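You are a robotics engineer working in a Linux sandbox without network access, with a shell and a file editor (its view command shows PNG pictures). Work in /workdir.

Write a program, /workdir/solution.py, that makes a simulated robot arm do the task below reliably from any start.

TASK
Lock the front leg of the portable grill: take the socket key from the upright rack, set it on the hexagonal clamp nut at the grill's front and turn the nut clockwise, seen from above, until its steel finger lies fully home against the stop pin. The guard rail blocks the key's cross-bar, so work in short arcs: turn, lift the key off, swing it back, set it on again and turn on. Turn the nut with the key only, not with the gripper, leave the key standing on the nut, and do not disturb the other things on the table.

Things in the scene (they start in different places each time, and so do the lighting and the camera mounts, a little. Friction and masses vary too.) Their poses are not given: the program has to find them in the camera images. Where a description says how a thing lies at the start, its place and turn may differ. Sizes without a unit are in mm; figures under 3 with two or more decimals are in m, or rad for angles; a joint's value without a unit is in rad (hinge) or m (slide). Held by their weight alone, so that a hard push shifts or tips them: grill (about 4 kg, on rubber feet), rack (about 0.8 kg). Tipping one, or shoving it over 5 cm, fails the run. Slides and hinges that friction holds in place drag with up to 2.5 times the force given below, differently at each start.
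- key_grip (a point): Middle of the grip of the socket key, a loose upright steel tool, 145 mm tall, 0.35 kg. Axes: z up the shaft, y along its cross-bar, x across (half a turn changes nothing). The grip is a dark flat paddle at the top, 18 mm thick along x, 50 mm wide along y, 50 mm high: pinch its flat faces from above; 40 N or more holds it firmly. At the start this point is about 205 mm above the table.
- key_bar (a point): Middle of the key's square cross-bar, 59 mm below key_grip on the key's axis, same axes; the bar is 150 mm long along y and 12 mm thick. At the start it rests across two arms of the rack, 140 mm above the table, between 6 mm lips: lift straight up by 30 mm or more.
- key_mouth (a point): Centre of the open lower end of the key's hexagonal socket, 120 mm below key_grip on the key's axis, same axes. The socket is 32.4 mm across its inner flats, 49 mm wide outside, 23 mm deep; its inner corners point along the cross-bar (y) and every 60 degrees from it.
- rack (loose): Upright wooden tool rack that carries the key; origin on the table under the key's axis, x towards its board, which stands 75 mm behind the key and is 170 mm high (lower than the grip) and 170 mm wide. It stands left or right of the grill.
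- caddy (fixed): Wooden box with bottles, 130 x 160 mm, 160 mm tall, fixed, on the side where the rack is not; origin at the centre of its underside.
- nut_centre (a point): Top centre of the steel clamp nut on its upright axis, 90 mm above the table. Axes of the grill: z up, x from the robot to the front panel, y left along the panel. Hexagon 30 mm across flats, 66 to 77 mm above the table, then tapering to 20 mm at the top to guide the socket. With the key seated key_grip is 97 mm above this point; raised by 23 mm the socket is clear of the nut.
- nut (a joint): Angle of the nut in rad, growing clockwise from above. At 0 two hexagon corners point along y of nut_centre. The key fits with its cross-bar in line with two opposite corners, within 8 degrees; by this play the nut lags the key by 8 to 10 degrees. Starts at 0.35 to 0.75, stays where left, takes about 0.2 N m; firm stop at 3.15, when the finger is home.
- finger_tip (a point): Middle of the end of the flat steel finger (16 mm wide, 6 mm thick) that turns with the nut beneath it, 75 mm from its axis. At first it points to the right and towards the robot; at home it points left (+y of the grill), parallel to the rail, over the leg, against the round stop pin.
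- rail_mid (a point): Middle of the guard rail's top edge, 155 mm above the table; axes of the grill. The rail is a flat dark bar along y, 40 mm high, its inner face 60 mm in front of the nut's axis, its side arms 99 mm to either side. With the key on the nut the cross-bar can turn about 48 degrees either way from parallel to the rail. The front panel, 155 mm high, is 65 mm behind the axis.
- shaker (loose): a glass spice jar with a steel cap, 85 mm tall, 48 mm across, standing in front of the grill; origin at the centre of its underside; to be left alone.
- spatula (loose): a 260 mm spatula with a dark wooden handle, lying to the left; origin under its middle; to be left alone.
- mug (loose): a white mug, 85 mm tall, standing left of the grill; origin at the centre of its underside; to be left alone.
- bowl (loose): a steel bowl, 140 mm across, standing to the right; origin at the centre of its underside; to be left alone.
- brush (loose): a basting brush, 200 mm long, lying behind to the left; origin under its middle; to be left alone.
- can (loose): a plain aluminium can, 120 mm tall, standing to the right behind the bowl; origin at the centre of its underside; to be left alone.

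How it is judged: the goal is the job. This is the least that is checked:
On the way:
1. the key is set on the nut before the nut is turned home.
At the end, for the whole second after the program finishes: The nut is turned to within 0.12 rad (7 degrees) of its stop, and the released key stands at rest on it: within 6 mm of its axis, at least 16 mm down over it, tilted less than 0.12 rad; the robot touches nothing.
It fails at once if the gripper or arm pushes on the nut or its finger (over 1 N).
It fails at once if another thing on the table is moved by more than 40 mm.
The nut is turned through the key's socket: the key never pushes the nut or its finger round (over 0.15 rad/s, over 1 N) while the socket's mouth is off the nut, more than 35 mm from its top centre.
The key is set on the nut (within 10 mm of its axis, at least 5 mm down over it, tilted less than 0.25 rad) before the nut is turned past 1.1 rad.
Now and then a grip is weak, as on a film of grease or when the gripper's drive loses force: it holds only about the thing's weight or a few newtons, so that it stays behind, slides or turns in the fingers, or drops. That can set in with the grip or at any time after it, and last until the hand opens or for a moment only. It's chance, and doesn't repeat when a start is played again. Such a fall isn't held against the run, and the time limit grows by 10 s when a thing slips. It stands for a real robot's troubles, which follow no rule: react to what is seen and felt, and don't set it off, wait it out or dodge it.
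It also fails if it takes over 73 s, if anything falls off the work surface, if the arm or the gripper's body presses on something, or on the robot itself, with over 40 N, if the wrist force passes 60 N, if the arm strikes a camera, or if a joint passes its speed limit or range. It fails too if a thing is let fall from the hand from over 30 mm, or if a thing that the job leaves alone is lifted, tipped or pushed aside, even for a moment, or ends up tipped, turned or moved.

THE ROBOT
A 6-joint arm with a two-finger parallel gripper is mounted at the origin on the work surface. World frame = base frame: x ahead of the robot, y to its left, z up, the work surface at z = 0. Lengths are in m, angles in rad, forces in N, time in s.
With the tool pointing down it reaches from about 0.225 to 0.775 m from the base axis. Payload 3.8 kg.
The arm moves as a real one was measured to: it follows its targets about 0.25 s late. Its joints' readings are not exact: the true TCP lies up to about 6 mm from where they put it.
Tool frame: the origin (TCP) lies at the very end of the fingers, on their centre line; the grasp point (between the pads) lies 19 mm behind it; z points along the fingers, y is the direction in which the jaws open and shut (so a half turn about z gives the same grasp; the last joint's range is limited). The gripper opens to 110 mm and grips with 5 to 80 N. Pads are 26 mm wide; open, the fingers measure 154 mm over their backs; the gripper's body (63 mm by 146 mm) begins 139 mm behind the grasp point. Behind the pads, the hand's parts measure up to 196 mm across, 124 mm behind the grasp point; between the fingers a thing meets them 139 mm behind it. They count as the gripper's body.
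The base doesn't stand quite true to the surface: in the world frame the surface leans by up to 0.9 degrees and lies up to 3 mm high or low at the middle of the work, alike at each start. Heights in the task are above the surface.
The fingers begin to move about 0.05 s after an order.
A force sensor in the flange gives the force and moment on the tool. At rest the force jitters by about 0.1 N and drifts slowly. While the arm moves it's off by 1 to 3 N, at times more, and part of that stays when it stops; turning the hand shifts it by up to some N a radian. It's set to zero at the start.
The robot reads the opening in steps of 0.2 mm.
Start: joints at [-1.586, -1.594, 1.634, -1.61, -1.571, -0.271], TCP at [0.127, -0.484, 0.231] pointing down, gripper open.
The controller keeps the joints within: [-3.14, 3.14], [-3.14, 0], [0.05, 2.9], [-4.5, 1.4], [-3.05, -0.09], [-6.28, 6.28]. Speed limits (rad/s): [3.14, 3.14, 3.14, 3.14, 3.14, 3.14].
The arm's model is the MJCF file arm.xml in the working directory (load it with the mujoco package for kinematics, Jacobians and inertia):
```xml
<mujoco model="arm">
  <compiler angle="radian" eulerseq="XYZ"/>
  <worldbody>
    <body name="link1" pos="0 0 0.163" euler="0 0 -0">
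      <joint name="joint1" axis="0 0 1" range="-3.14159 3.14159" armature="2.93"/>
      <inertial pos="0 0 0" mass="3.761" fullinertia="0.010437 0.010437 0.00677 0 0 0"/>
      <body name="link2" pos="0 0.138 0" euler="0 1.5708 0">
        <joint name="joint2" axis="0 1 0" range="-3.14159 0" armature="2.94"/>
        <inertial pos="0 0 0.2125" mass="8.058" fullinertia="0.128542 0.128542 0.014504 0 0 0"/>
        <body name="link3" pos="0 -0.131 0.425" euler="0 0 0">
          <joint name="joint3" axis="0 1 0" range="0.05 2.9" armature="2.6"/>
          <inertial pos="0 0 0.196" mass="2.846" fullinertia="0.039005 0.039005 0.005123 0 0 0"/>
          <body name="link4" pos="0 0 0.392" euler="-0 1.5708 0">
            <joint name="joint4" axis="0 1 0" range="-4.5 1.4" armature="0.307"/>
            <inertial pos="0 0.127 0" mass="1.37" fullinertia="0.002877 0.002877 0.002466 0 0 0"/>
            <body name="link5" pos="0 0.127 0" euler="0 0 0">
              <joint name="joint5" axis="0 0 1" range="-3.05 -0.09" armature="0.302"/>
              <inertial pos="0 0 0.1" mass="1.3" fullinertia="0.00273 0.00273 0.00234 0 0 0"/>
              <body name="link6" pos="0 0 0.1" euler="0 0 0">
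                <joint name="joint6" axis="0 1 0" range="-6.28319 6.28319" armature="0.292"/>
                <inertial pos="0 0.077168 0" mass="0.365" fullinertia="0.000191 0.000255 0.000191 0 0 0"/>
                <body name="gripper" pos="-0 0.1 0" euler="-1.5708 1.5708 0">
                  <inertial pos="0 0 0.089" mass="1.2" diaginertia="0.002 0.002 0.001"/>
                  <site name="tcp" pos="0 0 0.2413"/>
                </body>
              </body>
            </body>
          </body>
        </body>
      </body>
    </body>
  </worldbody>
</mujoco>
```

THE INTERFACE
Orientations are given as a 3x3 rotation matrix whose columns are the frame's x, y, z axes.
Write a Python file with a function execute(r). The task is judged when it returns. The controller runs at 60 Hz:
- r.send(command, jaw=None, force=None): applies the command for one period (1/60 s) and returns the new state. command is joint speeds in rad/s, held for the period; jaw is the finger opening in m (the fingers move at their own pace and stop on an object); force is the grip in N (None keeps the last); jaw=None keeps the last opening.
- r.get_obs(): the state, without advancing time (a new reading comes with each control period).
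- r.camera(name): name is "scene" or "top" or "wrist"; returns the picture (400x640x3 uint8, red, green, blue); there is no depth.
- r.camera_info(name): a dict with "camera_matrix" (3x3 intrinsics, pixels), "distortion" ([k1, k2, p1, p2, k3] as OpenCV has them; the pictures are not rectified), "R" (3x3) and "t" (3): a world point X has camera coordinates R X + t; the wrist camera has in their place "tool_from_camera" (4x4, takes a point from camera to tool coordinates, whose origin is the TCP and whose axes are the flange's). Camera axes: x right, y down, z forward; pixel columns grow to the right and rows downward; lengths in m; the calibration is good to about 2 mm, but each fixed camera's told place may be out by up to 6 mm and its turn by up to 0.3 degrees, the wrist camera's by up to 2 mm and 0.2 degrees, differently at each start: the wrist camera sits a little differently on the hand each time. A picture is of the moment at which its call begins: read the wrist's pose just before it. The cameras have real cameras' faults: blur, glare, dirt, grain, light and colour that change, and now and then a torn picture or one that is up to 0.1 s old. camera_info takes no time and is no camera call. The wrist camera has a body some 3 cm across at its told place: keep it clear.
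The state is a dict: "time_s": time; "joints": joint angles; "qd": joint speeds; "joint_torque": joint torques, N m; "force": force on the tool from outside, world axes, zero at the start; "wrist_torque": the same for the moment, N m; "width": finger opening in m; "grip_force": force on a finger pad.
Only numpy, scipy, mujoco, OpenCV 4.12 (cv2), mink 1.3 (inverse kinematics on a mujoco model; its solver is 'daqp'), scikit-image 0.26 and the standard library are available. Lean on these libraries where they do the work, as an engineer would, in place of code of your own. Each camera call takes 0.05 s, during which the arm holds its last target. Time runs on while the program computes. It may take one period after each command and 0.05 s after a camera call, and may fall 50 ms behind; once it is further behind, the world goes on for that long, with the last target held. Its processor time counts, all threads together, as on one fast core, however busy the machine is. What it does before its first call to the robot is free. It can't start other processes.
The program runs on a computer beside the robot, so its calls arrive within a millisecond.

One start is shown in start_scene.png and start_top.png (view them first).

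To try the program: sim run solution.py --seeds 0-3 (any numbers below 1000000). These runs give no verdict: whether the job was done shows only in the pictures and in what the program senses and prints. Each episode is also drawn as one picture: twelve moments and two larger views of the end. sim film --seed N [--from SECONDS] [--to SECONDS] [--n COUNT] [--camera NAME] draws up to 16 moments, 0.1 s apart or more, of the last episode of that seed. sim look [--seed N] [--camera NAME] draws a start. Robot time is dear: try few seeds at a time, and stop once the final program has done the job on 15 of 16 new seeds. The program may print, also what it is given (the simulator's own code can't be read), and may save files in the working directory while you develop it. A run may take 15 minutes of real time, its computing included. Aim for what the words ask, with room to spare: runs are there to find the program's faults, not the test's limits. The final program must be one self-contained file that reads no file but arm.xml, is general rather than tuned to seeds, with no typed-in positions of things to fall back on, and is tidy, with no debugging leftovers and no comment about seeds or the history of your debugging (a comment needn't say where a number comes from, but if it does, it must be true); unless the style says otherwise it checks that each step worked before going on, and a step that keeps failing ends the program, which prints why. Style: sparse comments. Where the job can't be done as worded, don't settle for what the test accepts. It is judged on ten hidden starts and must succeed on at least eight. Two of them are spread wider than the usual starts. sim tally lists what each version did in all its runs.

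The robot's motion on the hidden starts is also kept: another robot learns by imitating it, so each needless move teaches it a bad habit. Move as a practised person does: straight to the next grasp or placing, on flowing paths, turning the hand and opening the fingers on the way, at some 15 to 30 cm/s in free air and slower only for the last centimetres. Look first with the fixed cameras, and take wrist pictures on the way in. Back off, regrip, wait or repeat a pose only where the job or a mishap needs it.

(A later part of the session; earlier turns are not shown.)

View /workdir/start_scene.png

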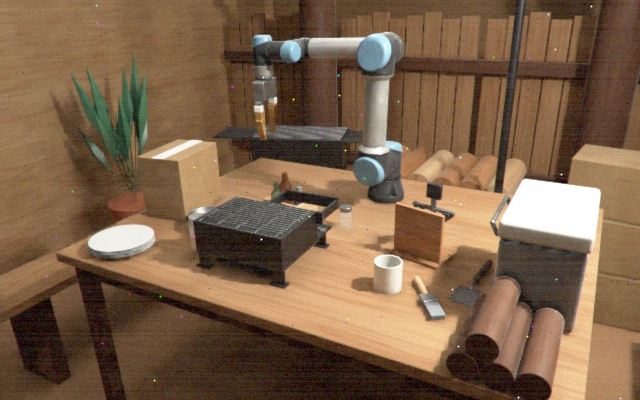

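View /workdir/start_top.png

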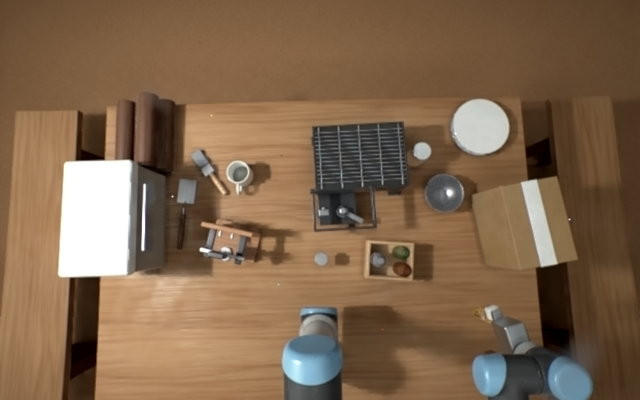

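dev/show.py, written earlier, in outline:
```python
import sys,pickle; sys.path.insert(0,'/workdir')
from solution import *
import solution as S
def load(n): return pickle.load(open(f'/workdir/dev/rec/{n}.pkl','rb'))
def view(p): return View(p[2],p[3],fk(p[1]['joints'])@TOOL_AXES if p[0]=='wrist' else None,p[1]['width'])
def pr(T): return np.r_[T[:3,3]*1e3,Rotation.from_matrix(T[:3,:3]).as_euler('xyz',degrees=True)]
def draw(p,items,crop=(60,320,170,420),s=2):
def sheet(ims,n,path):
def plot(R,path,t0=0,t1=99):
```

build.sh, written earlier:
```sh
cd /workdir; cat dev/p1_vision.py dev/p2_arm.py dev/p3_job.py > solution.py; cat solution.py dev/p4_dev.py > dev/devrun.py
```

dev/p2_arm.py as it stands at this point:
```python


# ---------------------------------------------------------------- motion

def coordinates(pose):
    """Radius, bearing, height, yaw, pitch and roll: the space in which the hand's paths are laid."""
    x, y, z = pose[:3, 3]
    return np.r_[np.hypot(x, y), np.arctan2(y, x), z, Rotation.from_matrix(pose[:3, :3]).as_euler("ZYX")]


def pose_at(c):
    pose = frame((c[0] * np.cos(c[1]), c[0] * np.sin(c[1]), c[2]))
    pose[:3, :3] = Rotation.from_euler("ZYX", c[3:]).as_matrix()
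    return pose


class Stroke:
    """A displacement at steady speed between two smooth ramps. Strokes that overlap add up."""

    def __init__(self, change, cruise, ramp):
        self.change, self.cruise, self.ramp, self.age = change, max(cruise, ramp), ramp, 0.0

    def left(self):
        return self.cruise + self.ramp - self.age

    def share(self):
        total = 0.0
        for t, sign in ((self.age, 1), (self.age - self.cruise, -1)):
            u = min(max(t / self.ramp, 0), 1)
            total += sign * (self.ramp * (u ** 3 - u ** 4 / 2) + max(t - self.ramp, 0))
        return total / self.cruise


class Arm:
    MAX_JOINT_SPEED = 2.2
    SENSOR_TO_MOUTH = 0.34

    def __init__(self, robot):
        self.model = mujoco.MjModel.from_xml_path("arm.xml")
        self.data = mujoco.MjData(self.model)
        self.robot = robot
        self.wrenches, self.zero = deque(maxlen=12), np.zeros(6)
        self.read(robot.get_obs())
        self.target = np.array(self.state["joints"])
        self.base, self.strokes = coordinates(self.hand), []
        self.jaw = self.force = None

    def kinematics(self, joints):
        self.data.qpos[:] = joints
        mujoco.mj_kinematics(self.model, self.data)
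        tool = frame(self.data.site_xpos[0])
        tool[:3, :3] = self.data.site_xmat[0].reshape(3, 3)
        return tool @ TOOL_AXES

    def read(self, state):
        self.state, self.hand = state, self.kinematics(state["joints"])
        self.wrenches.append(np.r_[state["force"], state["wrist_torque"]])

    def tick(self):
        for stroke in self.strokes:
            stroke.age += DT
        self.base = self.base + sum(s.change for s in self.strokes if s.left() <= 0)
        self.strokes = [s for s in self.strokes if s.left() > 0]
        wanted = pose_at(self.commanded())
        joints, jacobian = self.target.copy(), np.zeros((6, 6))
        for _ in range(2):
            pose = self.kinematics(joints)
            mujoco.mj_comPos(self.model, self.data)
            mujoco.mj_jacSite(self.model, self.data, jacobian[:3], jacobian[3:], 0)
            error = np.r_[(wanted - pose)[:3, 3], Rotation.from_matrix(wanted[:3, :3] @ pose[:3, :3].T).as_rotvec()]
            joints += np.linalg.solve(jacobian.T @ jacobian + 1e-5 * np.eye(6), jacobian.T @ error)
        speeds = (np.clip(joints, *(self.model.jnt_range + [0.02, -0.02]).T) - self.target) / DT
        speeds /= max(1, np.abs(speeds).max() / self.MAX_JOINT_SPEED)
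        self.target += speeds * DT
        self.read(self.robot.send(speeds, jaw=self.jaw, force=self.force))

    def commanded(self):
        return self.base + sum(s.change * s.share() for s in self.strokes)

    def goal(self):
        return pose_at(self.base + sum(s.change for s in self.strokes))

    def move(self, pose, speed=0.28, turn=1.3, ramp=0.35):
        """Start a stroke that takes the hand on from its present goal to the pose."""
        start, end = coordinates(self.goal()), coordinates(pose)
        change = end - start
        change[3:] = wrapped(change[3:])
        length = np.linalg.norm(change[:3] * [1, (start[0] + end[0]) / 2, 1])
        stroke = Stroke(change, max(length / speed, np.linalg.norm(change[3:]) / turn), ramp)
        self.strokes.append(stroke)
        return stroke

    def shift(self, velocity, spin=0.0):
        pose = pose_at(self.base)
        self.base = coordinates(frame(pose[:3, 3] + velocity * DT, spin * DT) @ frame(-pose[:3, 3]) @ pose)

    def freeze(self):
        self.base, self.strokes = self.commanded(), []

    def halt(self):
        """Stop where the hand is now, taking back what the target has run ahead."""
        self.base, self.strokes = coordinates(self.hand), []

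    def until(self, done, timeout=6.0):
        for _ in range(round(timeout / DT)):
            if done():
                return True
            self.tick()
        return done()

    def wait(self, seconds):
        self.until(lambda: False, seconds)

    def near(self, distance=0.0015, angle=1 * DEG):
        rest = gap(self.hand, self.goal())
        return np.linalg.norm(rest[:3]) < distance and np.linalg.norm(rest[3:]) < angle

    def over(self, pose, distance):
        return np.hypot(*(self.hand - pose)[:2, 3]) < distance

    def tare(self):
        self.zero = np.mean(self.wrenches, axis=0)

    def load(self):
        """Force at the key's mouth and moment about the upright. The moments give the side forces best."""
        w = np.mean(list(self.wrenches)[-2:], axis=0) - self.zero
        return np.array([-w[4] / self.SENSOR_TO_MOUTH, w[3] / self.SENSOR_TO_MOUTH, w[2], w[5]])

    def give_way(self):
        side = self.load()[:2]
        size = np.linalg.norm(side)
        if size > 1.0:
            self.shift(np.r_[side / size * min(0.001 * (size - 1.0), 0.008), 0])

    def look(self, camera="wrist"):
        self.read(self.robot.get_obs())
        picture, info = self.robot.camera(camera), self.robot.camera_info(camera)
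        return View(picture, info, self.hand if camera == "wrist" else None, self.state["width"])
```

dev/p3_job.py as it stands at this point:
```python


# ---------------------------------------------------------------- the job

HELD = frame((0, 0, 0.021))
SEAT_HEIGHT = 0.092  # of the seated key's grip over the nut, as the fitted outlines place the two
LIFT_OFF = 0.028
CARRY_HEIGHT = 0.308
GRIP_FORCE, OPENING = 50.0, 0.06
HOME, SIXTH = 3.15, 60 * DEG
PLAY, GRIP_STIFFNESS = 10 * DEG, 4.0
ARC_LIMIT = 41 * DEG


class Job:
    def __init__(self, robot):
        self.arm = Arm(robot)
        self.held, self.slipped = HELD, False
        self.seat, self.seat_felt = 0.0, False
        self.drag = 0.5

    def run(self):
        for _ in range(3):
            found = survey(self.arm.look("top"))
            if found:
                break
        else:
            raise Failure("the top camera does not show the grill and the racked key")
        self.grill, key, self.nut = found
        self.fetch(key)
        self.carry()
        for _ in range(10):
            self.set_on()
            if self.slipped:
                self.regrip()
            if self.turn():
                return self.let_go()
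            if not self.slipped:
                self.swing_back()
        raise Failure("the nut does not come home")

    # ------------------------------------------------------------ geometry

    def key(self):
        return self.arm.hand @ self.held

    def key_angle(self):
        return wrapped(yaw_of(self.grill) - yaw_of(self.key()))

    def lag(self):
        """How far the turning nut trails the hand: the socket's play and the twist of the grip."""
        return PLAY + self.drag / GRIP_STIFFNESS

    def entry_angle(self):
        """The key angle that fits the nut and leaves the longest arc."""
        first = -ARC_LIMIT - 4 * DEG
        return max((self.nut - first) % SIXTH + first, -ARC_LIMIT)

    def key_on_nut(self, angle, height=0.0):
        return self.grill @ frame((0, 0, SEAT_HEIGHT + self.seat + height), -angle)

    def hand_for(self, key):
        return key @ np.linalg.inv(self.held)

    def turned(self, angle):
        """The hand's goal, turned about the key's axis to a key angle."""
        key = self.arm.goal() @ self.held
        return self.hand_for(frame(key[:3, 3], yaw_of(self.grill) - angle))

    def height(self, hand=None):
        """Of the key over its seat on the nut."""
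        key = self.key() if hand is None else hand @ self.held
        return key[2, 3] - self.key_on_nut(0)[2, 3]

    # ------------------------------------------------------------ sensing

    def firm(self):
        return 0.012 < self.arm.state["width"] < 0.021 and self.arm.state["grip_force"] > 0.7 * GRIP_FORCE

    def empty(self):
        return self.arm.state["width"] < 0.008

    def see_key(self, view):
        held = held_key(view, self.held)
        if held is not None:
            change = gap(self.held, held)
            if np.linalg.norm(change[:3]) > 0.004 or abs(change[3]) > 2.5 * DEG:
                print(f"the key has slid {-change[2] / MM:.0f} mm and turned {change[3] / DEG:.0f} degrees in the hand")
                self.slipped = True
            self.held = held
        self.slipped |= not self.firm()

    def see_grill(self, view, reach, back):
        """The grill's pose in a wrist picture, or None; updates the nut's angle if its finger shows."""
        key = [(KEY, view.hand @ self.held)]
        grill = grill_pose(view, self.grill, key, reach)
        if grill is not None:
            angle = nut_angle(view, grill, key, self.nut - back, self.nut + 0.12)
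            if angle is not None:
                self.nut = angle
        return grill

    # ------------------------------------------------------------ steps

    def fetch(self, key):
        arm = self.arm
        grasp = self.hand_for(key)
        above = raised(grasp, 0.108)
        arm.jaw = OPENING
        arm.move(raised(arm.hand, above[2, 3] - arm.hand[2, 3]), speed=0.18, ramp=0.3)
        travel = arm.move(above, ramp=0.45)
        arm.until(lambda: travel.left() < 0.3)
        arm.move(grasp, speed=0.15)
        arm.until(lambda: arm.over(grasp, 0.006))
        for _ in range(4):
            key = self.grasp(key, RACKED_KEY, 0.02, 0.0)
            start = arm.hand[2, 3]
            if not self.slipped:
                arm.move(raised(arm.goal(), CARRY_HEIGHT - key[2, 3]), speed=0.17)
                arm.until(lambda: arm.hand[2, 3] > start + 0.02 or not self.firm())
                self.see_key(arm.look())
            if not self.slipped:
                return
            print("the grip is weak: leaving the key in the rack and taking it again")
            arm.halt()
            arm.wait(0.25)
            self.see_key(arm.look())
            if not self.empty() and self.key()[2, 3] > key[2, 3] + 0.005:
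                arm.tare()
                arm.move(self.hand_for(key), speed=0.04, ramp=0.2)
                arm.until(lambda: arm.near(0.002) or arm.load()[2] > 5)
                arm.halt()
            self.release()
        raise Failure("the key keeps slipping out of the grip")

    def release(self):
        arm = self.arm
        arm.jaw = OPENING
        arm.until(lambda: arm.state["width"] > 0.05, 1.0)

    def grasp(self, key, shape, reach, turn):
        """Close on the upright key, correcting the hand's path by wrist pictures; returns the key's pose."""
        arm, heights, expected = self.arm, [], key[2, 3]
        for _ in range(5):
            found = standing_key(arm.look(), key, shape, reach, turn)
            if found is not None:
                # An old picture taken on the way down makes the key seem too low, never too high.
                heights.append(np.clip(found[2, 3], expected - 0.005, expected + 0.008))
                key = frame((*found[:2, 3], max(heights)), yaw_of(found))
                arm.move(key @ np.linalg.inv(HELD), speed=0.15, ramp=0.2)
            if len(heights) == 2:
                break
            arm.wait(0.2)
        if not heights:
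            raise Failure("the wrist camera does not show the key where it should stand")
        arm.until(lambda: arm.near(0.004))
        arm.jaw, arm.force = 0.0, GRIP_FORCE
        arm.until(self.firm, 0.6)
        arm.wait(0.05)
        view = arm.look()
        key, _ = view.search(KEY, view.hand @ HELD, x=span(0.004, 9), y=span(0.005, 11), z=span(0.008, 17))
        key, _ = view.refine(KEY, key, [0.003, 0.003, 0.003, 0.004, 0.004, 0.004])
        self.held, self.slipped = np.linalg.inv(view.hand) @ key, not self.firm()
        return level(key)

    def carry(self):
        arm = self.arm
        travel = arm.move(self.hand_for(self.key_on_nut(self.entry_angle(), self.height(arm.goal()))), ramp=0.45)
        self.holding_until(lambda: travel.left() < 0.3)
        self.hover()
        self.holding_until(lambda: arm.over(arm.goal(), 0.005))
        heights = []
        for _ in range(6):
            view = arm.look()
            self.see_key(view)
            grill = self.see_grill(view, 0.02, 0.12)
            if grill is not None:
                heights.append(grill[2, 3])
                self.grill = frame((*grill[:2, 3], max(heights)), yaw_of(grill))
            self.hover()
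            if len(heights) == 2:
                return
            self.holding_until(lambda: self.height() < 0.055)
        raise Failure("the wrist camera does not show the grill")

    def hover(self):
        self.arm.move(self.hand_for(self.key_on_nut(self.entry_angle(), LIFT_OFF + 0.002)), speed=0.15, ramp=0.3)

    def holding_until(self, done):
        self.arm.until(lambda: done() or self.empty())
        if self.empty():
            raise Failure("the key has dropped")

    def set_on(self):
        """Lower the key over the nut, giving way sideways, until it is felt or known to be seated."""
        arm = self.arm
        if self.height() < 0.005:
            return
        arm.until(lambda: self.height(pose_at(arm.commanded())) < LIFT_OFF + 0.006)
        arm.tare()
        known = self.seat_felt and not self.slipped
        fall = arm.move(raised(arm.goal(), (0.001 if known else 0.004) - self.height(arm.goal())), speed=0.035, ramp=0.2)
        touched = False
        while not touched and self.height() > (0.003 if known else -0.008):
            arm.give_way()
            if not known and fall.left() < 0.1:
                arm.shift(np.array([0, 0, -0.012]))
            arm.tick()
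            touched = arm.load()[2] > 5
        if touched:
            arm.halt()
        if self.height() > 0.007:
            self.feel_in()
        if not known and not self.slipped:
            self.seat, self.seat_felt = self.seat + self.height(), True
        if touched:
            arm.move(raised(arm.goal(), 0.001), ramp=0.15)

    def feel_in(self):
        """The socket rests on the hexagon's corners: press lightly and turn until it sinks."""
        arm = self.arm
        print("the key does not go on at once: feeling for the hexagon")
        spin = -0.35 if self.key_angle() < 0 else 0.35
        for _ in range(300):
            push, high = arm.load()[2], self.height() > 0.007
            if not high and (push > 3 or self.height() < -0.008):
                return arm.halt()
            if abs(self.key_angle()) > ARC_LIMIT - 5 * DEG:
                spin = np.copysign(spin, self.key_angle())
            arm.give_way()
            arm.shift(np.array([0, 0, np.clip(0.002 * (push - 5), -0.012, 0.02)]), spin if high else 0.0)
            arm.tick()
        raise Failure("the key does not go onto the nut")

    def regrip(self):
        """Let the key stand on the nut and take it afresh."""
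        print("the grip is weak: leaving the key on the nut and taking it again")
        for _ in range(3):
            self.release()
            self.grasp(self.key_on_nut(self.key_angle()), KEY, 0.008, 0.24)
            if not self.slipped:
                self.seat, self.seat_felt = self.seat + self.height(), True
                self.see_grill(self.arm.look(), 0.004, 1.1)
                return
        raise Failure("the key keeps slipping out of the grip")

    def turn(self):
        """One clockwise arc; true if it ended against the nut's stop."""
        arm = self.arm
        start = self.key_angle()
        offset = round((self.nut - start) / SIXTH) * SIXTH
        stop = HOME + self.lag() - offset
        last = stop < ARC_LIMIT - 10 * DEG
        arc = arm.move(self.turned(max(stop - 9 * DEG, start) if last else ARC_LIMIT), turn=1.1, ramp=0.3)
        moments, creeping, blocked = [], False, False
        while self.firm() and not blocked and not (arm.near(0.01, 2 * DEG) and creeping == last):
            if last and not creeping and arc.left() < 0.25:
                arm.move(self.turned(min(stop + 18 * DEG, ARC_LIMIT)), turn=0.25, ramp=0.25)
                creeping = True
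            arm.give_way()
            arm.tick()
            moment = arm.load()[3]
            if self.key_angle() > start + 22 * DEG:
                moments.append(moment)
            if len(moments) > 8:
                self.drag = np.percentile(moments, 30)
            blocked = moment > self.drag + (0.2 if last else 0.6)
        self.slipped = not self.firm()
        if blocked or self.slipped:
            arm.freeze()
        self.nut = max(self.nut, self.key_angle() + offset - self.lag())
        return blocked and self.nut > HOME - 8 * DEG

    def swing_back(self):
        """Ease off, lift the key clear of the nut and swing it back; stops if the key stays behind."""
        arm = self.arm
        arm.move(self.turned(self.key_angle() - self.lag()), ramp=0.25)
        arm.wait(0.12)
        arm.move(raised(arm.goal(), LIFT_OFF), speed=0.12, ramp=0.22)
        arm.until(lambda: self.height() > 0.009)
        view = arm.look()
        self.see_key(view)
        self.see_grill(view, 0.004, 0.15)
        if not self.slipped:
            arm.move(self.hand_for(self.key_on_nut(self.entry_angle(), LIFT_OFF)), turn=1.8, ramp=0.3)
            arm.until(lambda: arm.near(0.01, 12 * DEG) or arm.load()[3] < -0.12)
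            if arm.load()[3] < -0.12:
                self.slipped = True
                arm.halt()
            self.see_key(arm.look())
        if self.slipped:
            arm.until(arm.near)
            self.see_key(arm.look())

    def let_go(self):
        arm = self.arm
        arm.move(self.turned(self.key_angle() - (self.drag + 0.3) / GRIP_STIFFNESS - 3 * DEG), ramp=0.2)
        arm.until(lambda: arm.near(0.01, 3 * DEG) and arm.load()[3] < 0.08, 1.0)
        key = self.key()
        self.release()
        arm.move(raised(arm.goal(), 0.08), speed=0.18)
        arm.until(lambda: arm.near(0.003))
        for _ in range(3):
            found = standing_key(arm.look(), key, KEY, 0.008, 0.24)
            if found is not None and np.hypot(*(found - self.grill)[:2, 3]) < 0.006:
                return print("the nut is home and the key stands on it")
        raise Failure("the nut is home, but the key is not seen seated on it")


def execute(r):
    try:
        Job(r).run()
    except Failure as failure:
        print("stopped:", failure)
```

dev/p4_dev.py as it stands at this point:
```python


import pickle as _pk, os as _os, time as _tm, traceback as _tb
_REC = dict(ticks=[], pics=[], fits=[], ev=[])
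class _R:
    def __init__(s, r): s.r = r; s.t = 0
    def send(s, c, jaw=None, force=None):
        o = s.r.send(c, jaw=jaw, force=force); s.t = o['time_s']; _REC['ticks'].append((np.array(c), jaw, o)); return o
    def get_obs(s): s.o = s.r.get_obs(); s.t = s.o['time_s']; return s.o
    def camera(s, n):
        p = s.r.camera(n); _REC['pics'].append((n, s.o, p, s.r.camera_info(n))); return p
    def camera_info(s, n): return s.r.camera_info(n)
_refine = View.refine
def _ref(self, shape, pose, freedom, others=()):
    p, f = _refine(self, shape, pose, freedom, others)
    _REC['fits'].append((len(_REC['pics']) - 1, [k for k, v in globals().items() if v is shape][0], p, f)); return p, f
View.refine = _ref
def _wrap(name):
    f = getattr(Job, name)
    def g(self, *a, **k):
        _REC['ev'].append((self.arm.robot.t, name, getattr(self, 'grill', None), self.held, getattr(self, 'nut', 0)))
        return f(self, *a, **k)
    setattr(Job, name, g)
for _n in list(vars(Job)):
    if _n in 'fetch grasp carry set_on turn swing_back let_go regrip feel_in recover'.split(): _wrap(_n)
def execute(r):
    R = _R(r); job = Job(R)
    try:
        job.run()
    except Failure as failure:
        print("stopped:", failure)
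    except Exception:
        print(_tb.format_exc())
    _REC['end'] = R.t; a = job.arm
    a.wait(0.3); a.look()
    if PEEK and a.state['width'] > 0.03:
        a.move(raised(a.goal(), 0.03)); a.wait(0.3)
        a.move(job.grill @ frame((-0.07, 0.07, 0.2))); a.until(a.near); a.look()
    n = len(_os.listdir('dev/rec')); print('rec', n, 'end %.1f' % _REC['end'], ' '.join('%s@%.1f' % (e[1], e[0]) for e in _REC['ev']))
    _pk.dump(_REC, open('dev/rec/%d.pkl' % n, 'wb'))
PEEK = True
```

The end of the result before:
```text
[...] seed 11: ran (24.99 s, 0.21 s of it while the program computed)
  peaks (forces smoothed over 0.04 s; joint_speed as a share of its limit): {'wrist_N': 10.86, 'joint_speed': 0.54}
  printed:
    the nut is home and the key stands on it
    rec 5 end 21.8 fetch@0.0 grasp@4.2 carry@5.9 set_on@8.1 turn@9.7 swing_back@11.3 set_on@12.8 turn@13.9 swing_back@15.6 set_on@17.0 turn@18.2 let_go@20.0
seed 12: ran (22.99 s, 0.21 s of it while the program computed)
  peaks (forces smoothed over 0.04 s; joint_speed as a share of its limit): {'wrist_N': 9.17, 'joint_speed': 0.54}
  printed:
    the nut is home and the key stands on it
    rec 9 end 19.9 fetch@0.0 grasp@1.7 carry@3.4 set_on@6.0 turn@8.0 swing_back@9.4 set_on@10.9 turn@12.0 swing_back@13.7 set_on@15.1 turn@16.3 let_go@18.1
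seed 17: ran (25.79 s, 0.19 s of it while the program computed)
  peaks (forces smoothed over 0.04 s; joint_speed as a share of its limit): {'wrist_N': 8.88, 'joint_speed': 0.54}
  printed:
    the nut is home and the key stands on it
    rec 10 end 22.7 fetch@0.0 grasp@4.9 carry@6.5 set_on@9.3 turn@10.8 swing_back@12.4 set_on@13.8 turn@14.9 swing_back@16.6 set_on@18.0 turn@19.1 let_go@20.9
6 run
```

```bash
cd /workdir; cat > dev/summ.py <<'E'
import sys; sys.path.insert(0,'/workdir/dev')
from show import *
o=[]
for n in map(int,sys.argv[1:]):
    R=load(n);F=R['fits'];g=[e for e in R['ev'] if e[1]=='turn']
    T=[k[2] for k in R['ticks']]
    print(n,' '.join('%s%.2f'%(f[1][0],f[3]) for f in F))
    print('   keyz',np.array([f[2][2,3]*1e3 for f in F[:3]]),'held',pr(R['ev'][2][3])[:3],'nut',np.degrees([e[4] for e in R['ev'] if e[1] in('fetch','turn','let_go')]),
      'seat',np.array([([fk(k['joints'])[2,3] for k in T if k['time_s']<=e[0]][-1]+e[3][2,3]-e[2][2,3])*1e3 for e in g]),'Mz',np.round(max(k['wrist_torque'][2] for k in T),2))
    o.append(draw(R['pics'][-1],[],(0,220,130,350),2))
sheet(o,4,'/tmp/c.png')
E
python dev/summ.py 5 6 7 8 9 10; python dev/show.py 7 >/dev/null
```

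View /tmp/c.png

View /tmp/b.png

```text
5 K0.72 K0.74 K0.61 K0.70 K0.61 G0.80 F1.00 K0.64 G0.76 F1.00 K0.69 G0.83 F0.84 K0.68 K0.75 G0.82 F0.91 K0.62 K0.73
   keyz [200.9 195.3 200.4] held [ 0.6 -0.7 19.6] nut [ 31.5  30.4  83.5 145.6 182.5] seat [90.4 93.3 93.4] Mz 0.78
6 K0.73 K0.73 K0.68 K0.66 K0.67 G0.79 F1.00 K0.66 G0.75 F0.74 K0.68 G0.74 F0.84 K0.72 K0.71 G0.75 F0.91 K0.70 K0.74
   keyz [197.8 198.  196.8] held [ 0.6 -0.5 19. ] nut [ 31.5  29.9  82.4 145.7 183.2] seat [88.3 91.2 91.2] Mz 0.78
7 K0.80 K0.64 K0.75 K0.69 K0.68 G0.82 F1.00 K0.62 G0.74 F0.74 K0.62 G0.78 F0.76 K0.67 K0.64 G0.76 F0.82 K0.71 K0.75
   keyz [200.6 201.5 198.3] held [ 0.7  0.6 17.1] nut [ 35.   34.3  82.2 145.  183.4] seat [87.6 90.4 90.4] Mz 0.72
8 K0.69 K0.68 K0.63 K0.66 K0.54 G0.85 F0.96 K0.52 G0.82 F1.00 K0.67 G0.73 F0.86 K0.53 K0.62 G0.74 F0.81 K0.66 K0.80
   keyz [198.5 199.  204.4] held [-0.7 -2.8 25.7] nut [ 21.2  24.5  84.6 145.8 182.9] seat [92.5 95.2 95.2] Mz 0.72
9 K0.72 K0.73 K0.73 K0.69 K0.73 G0.82 F1.00 K0.69 G0.79 F1.00 K0.67 G0.80 F0.89 K0.68 K0.71 G0.78 F0.95 K0.67 K0.72
   keyz [199.1 199.  193.8] held [ 0.9  0.3 15. ] nut [ 38.4  39.7  84.  147.  182. ] seat [86.5 89.3 89.3] Mz 0.7
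10 K0.69 K0.70 K0.70 K0.72 K0.73 G0.85 F0.55 K0.73 G0.82 F0.60 K0.69 G0.76 F0.84 K0.64 K0.64 G0.75 F0.79 K0.67 K0.69
   keyz [204.5 204.9 202.7] held [ 0.7  0.6 18.1] nut [ 33.2  33.   87.3 148.2 182.3] seat [91.5 94.4 94.3] Mz 0.63
```

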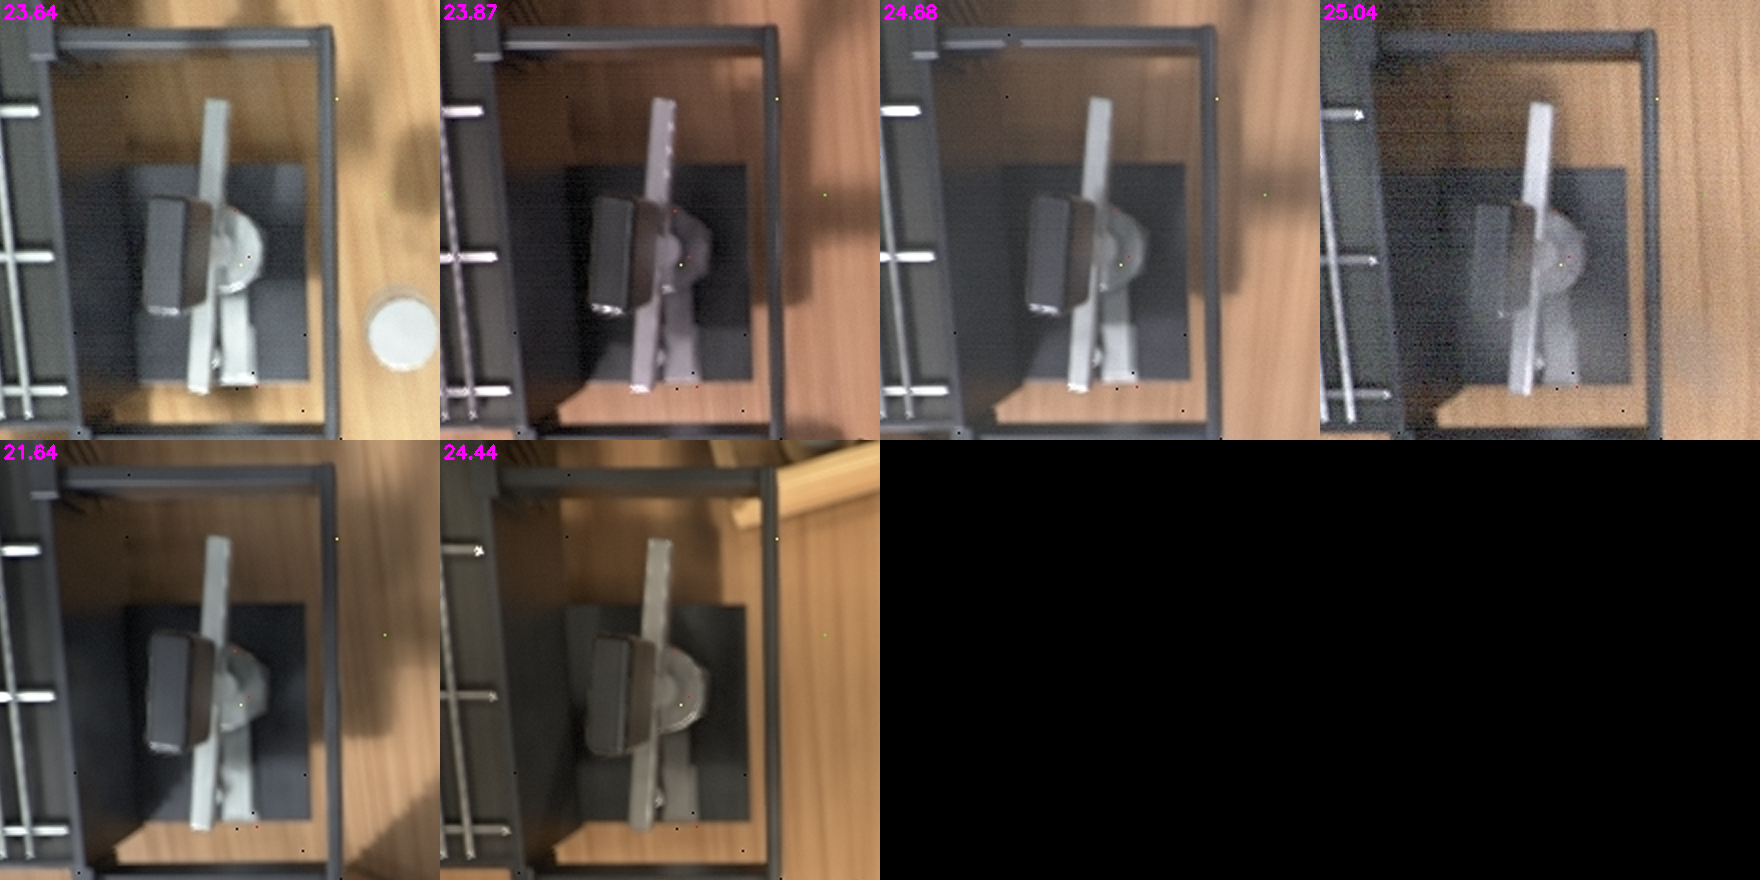

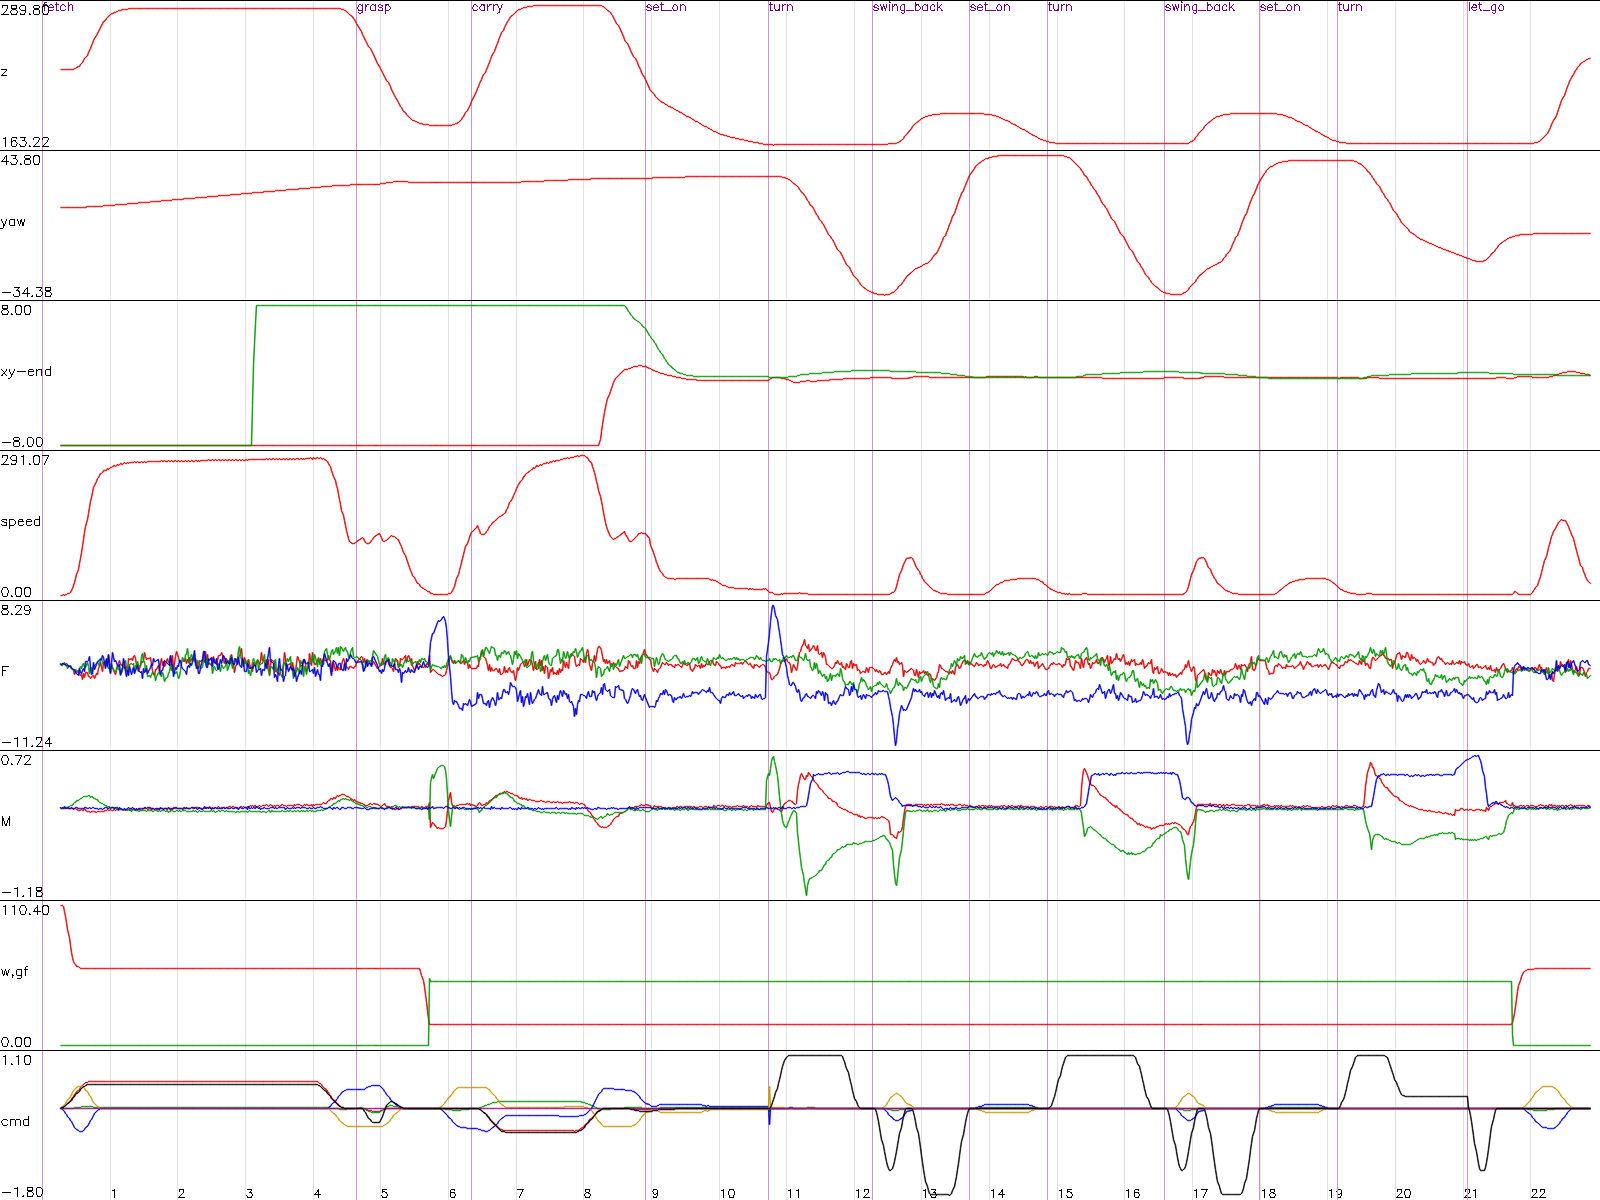

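```bash
cd /workdir; cat > dev/sub.py <<'E'
def sub(path, pairs):
    s=open(path).read()
    for a,b in pairs:
        assert s.count(a)==1,(a,s.count(a)); s=s.replace(a,b)
    open(path,'w').write(s)
E
python - <<'E'
import sys; sys.path.insert(0,'dev')
from sub import sub
sub('dev/p2_arm.py',[
('''    """Radius, bearing, height, yaw, pitch and roll: the space in which the hand's paths are laid."""
    x, y, z = pose[:3, 3]
    return np.r_[np.hypot(x, y), np.arctan2(y, x), z, Rotation''','''    return np.r_[pose[:3, 3], Rotation'''),
("frame((c[0] * np.cos(c[1]), c[0] * np.sin(c[1]), c[2]))","frame(c[:3])"),
("""    def __init__(self, change, cruise, ramp):
        self.change, self.cruise, self.ramp, self.age = change, max(cruise, ramp), ramp, 0.0
""","""    def __init__(self, change, bow, cruise, ramp):
        self.change, self.bow, self.cruise, self.ramp, self.age = change, bow, max(cruise, ramp), ramp, 0.0
"""),
("""    def share(self):
        total = 0.0""","""    def offset(self):
        done = 0.0"""),
("total += sign","done += sign"),
("""max(t - self.ramp, 0))
        return total / self.cruise""","""max(t - self.ramp, 0)) / self.cruise
        return self.change * done + self.bow * 4 * done * (1 - done)"""),
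("s.change * s.share()","s.offset()"),
("""        length = np.linalg.norm(change[:3] * [1, (start[0] + end[0]) / 2, 1])
        stroke = Stroke(change, max(length / speed, np.linalg.norm(change[3:]) / turn), ramp)
""","""        length, bow, middle = np.linalg.norm(change[:3]), np.zeros(6), (start + end)[:2] / 2
        if length > 0.2:
            bow[:2] = middle * max(self.BASE_CLEARANCE / np.linalg.norm(middle) - 1, 0)
        stroke = Stroke(change, bow, max(length / speed, np.linalg.norm(change[3:]) / turn), ramp)
"""),
("""        pose = pose_at(self.base)
        self.base = coordinates(frame(pose[:3, 3] + velocity * DT, spin * DT) @ frame(-pose[:3, 3]) @ pose)
""","""        self.base = self.base + np.r_[velocity, spin, 0, 0] * DT
"""),
("    SENSOR_TO_MOUTH","    BASE_CLEARANCE = 0.32\n    SENSOR_TO_MOUTH"),
])
sub('dev/p3_job.py',[
("SEAT_HEIGHT = 0.092","SEAT_HEIGHT = 0.091"),
("(0.003 if known else -0.008)","(0.003 if known else -0.01)"),
("""            if not high and (push > 3 or self.height() < -0.008):
                return arm.halt()
""","""            if not high and (push > 3 or self.height() < -0.01):
                return arm.halt()
            engaged |= abs(arm.load()[3]) > 0.14
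            if engaged and push > 4.5 and abs(arm.load()[3]) < 0.05:
                return arm.halt()
"""),
])
s=open('dev/p3_job.py').read()
a=s.index('    def feel_in'); b=s.index('    def regrip')
s=s[:a]+'''    def feel_in(self):
        """The socket rests on the hexagon's corners: press lightly and turn until it sinks."""
        arm = self.arm
        print("the key does not go on at once: feeling for the hexagon")
        spin = -0.35 if self.key_angle() < 0 else 0.35
        heights = deque(maxlen=20)
        for _ in range(360):
            push, moment = arm.load()[2:]
            heights.append(self.height())
            if self.height() < 0.007 or abs(moment) > 0.14:
                spin = 0.0
            elif abs(self.key_angle()) > ARC_LIMIT - 5 * DEG:
                spin = np.copysign(spin, self.key_angle())
            if not spin and (push > 3 and np.ptp(heights) < 0.0005 or self.height() < -0.01):
                return arm.halt()
            arm.give_way()
            arm.shift(np.array([0, 0, np.clip(0.0012 * (push - 7), -0.012, 0.02)]), spin)
            arm.tick()
        raise Failure("the key does not go onto the nut")

'''+s[b:]
open('dev/p3_job.py','w').write(s)
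sub('dev/p3_job.py',[
("""            if len(moments) > 8:
                self.drag = np.percentile(moments, 30)
""","""            if len(moments) > 8:
                self.drag = max(np.percentile(moments, 30), 0.0)
"""),
("""        self.nut = max(self.nut, self.key_angle() + offset - self.lag())
""","""        if self.drag < 0.06:
            print("the key turned without taking the nut along")
            self.seat, self.seat_felt, self.drag = min(self.seat, 0.0), False, 0.5
            return False
        self.nut = max(self.nut, self.key_angle() + offset - self.lag())
"""),
])
sub('dev/p4_dev.py',[
("""        o = s.r.send(c, jaw=jaw, force=force); s.t""","""        j2, f2, spoof = jaw, force, False
        for F in FAULTS:
            ev = [e[0] for e in _REC['ev'] if e[1] == F['ev']]
            if len(ev) > F.get('n', 0) and s.t > ev[F.get('n', 0)] + F['dt'] and F.get('ticks', 1) > 0:
                if jaw and jaw > .03 and F.get('on'): F['ticks'] = 0
                elif not jaw:
                    F['on'] = True
                    if 'ticks' in F: F['ticks'] -= 1
                    if F['kind'] == 'drive': f2 = 5
                    else: j2 = .0184; spoof = F.get('spoof', 1)
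        o = s.r.send(c, jaw=j2, force=f2)
        s.spoof = spoof
        if spoof: o = dict(o, width=.0158, grip_force=50.)
        s.t"""),
("s.t = s.o['time_s']; return s.o","s.t = s.o['time_s']; s.o = dict(s.o, width=.0158, grip_force=50.) if getattr(s, 'spoof', 0) else s.o; return s.o"),
("        return f(self, *a, **k)","        if name == 'swing_back' and BADNUT and not hasattr(self, 'bad'):\n            self.bad = 1; ea = self.entry_angle; self.entry_angle = lambda: (delattr(self, 'entry_angle'), ea() + BADNUT)[1]\n        return f(self, *a, **k)"),
("PEEK = True","PEEK = True; FAULTS = []; BADNUT = 0"),
])
E
sh dev/build.sh
cat > dev/inj.sh <<'E'
cd /workdir; f=dev/inj_$1.py; cp dev/devrun.py $f; echo "$3" >> $f; sim run $f --seeds $2 | grep -v "drawn\|1 run"
E
sh dev/inj.sh a 7 "FAULTS=[dict(ev='grasp',dt=0.9,kind='grease'),dict(ev='swing_back',dt=0,kind='grease'),dict(ev='turn',n=2,dt=0.7,kind='drive')]"
sh dev/inj.sh b 8 "FAULTS=[dict(ev='carry',dt=0.9,kind='grease',ticks=5),dict(ev='swing_back',n=1,dt=0.9,kind='grease')]; BADNUT=0.45"
```

```text
seed 7: ran (31.64 s, 0.21 s of it while the program computed)
  peaks (forces smoothed over 0.04 s; joint_speed as a share of its limit): {'wrist_N': 11.72, 'joint_speed': 0.54}
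  printed:
    the key has slid 20 mm and turned 1 degrees in the hand
    the grip is weak: leaving the key in the rack and taking it again
    the key has slid 39 mm and turned 9 degrees in the hand
    the grip is weak: leaving the key on the nut and taking it again
    the grip is weak: leaving the key on the nut and taking it again
    the nut is home and the key stands on it
    rec 11 end 28.5 fetch@0.0 grasp@2.4 grasp@4.8 carry@6.3 set_on@8.7 turn@10.6 swing_back@12.1 set_on@13.2 regrip@13.2 grasp@13.4 turn@14.7 swing_back@15.6 set_on@17.1 turn@18.2 set_on@18.9 regrip@18.9 grasp@19.1 turn@20.5 swing_back@22.2 set_on@23.6 turn@24.7 let_go@26.7
seed 8: ran (29.5 s, 0.18 s of it while the program computed)
  peaks (forces smoothed over 0.04 s; joint_speed as a share of its limit): {'wrist_N': 11.31, 'joint_speed': 0.54}
  printed:
    the key has slid 7 mm and turned 1 degrees in the hand
    the grip is weak: leaving the key on the nut and taking it again
    the key does not go on at once: feeling for the hexagon
    the key turned without taking the nut along
    the key has slid 4 mm and turned -5 degrees in the hand
    the key has slid 30 mm and turned 3 degrees in the hand
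    the grip is weak: leaving the key on the nut and taking it again
    the nut is home and the key stands on it
    rec 12 end 26.4 fetch@0.0 grasp@3.7 carry@5.4 set_on@7.5 regrip@8.9 grasp@9.1 turn@9.9 swing_back@11.5 set_on@12.7 feel_in@13.6 turn@14.2 swing_back@15.4 set_on@17.0 regrip@17.0 grasp@17.2 turn@18.2 swing_back@20.0 set_on@21.4 turn@22.6 let_go@24.6
```

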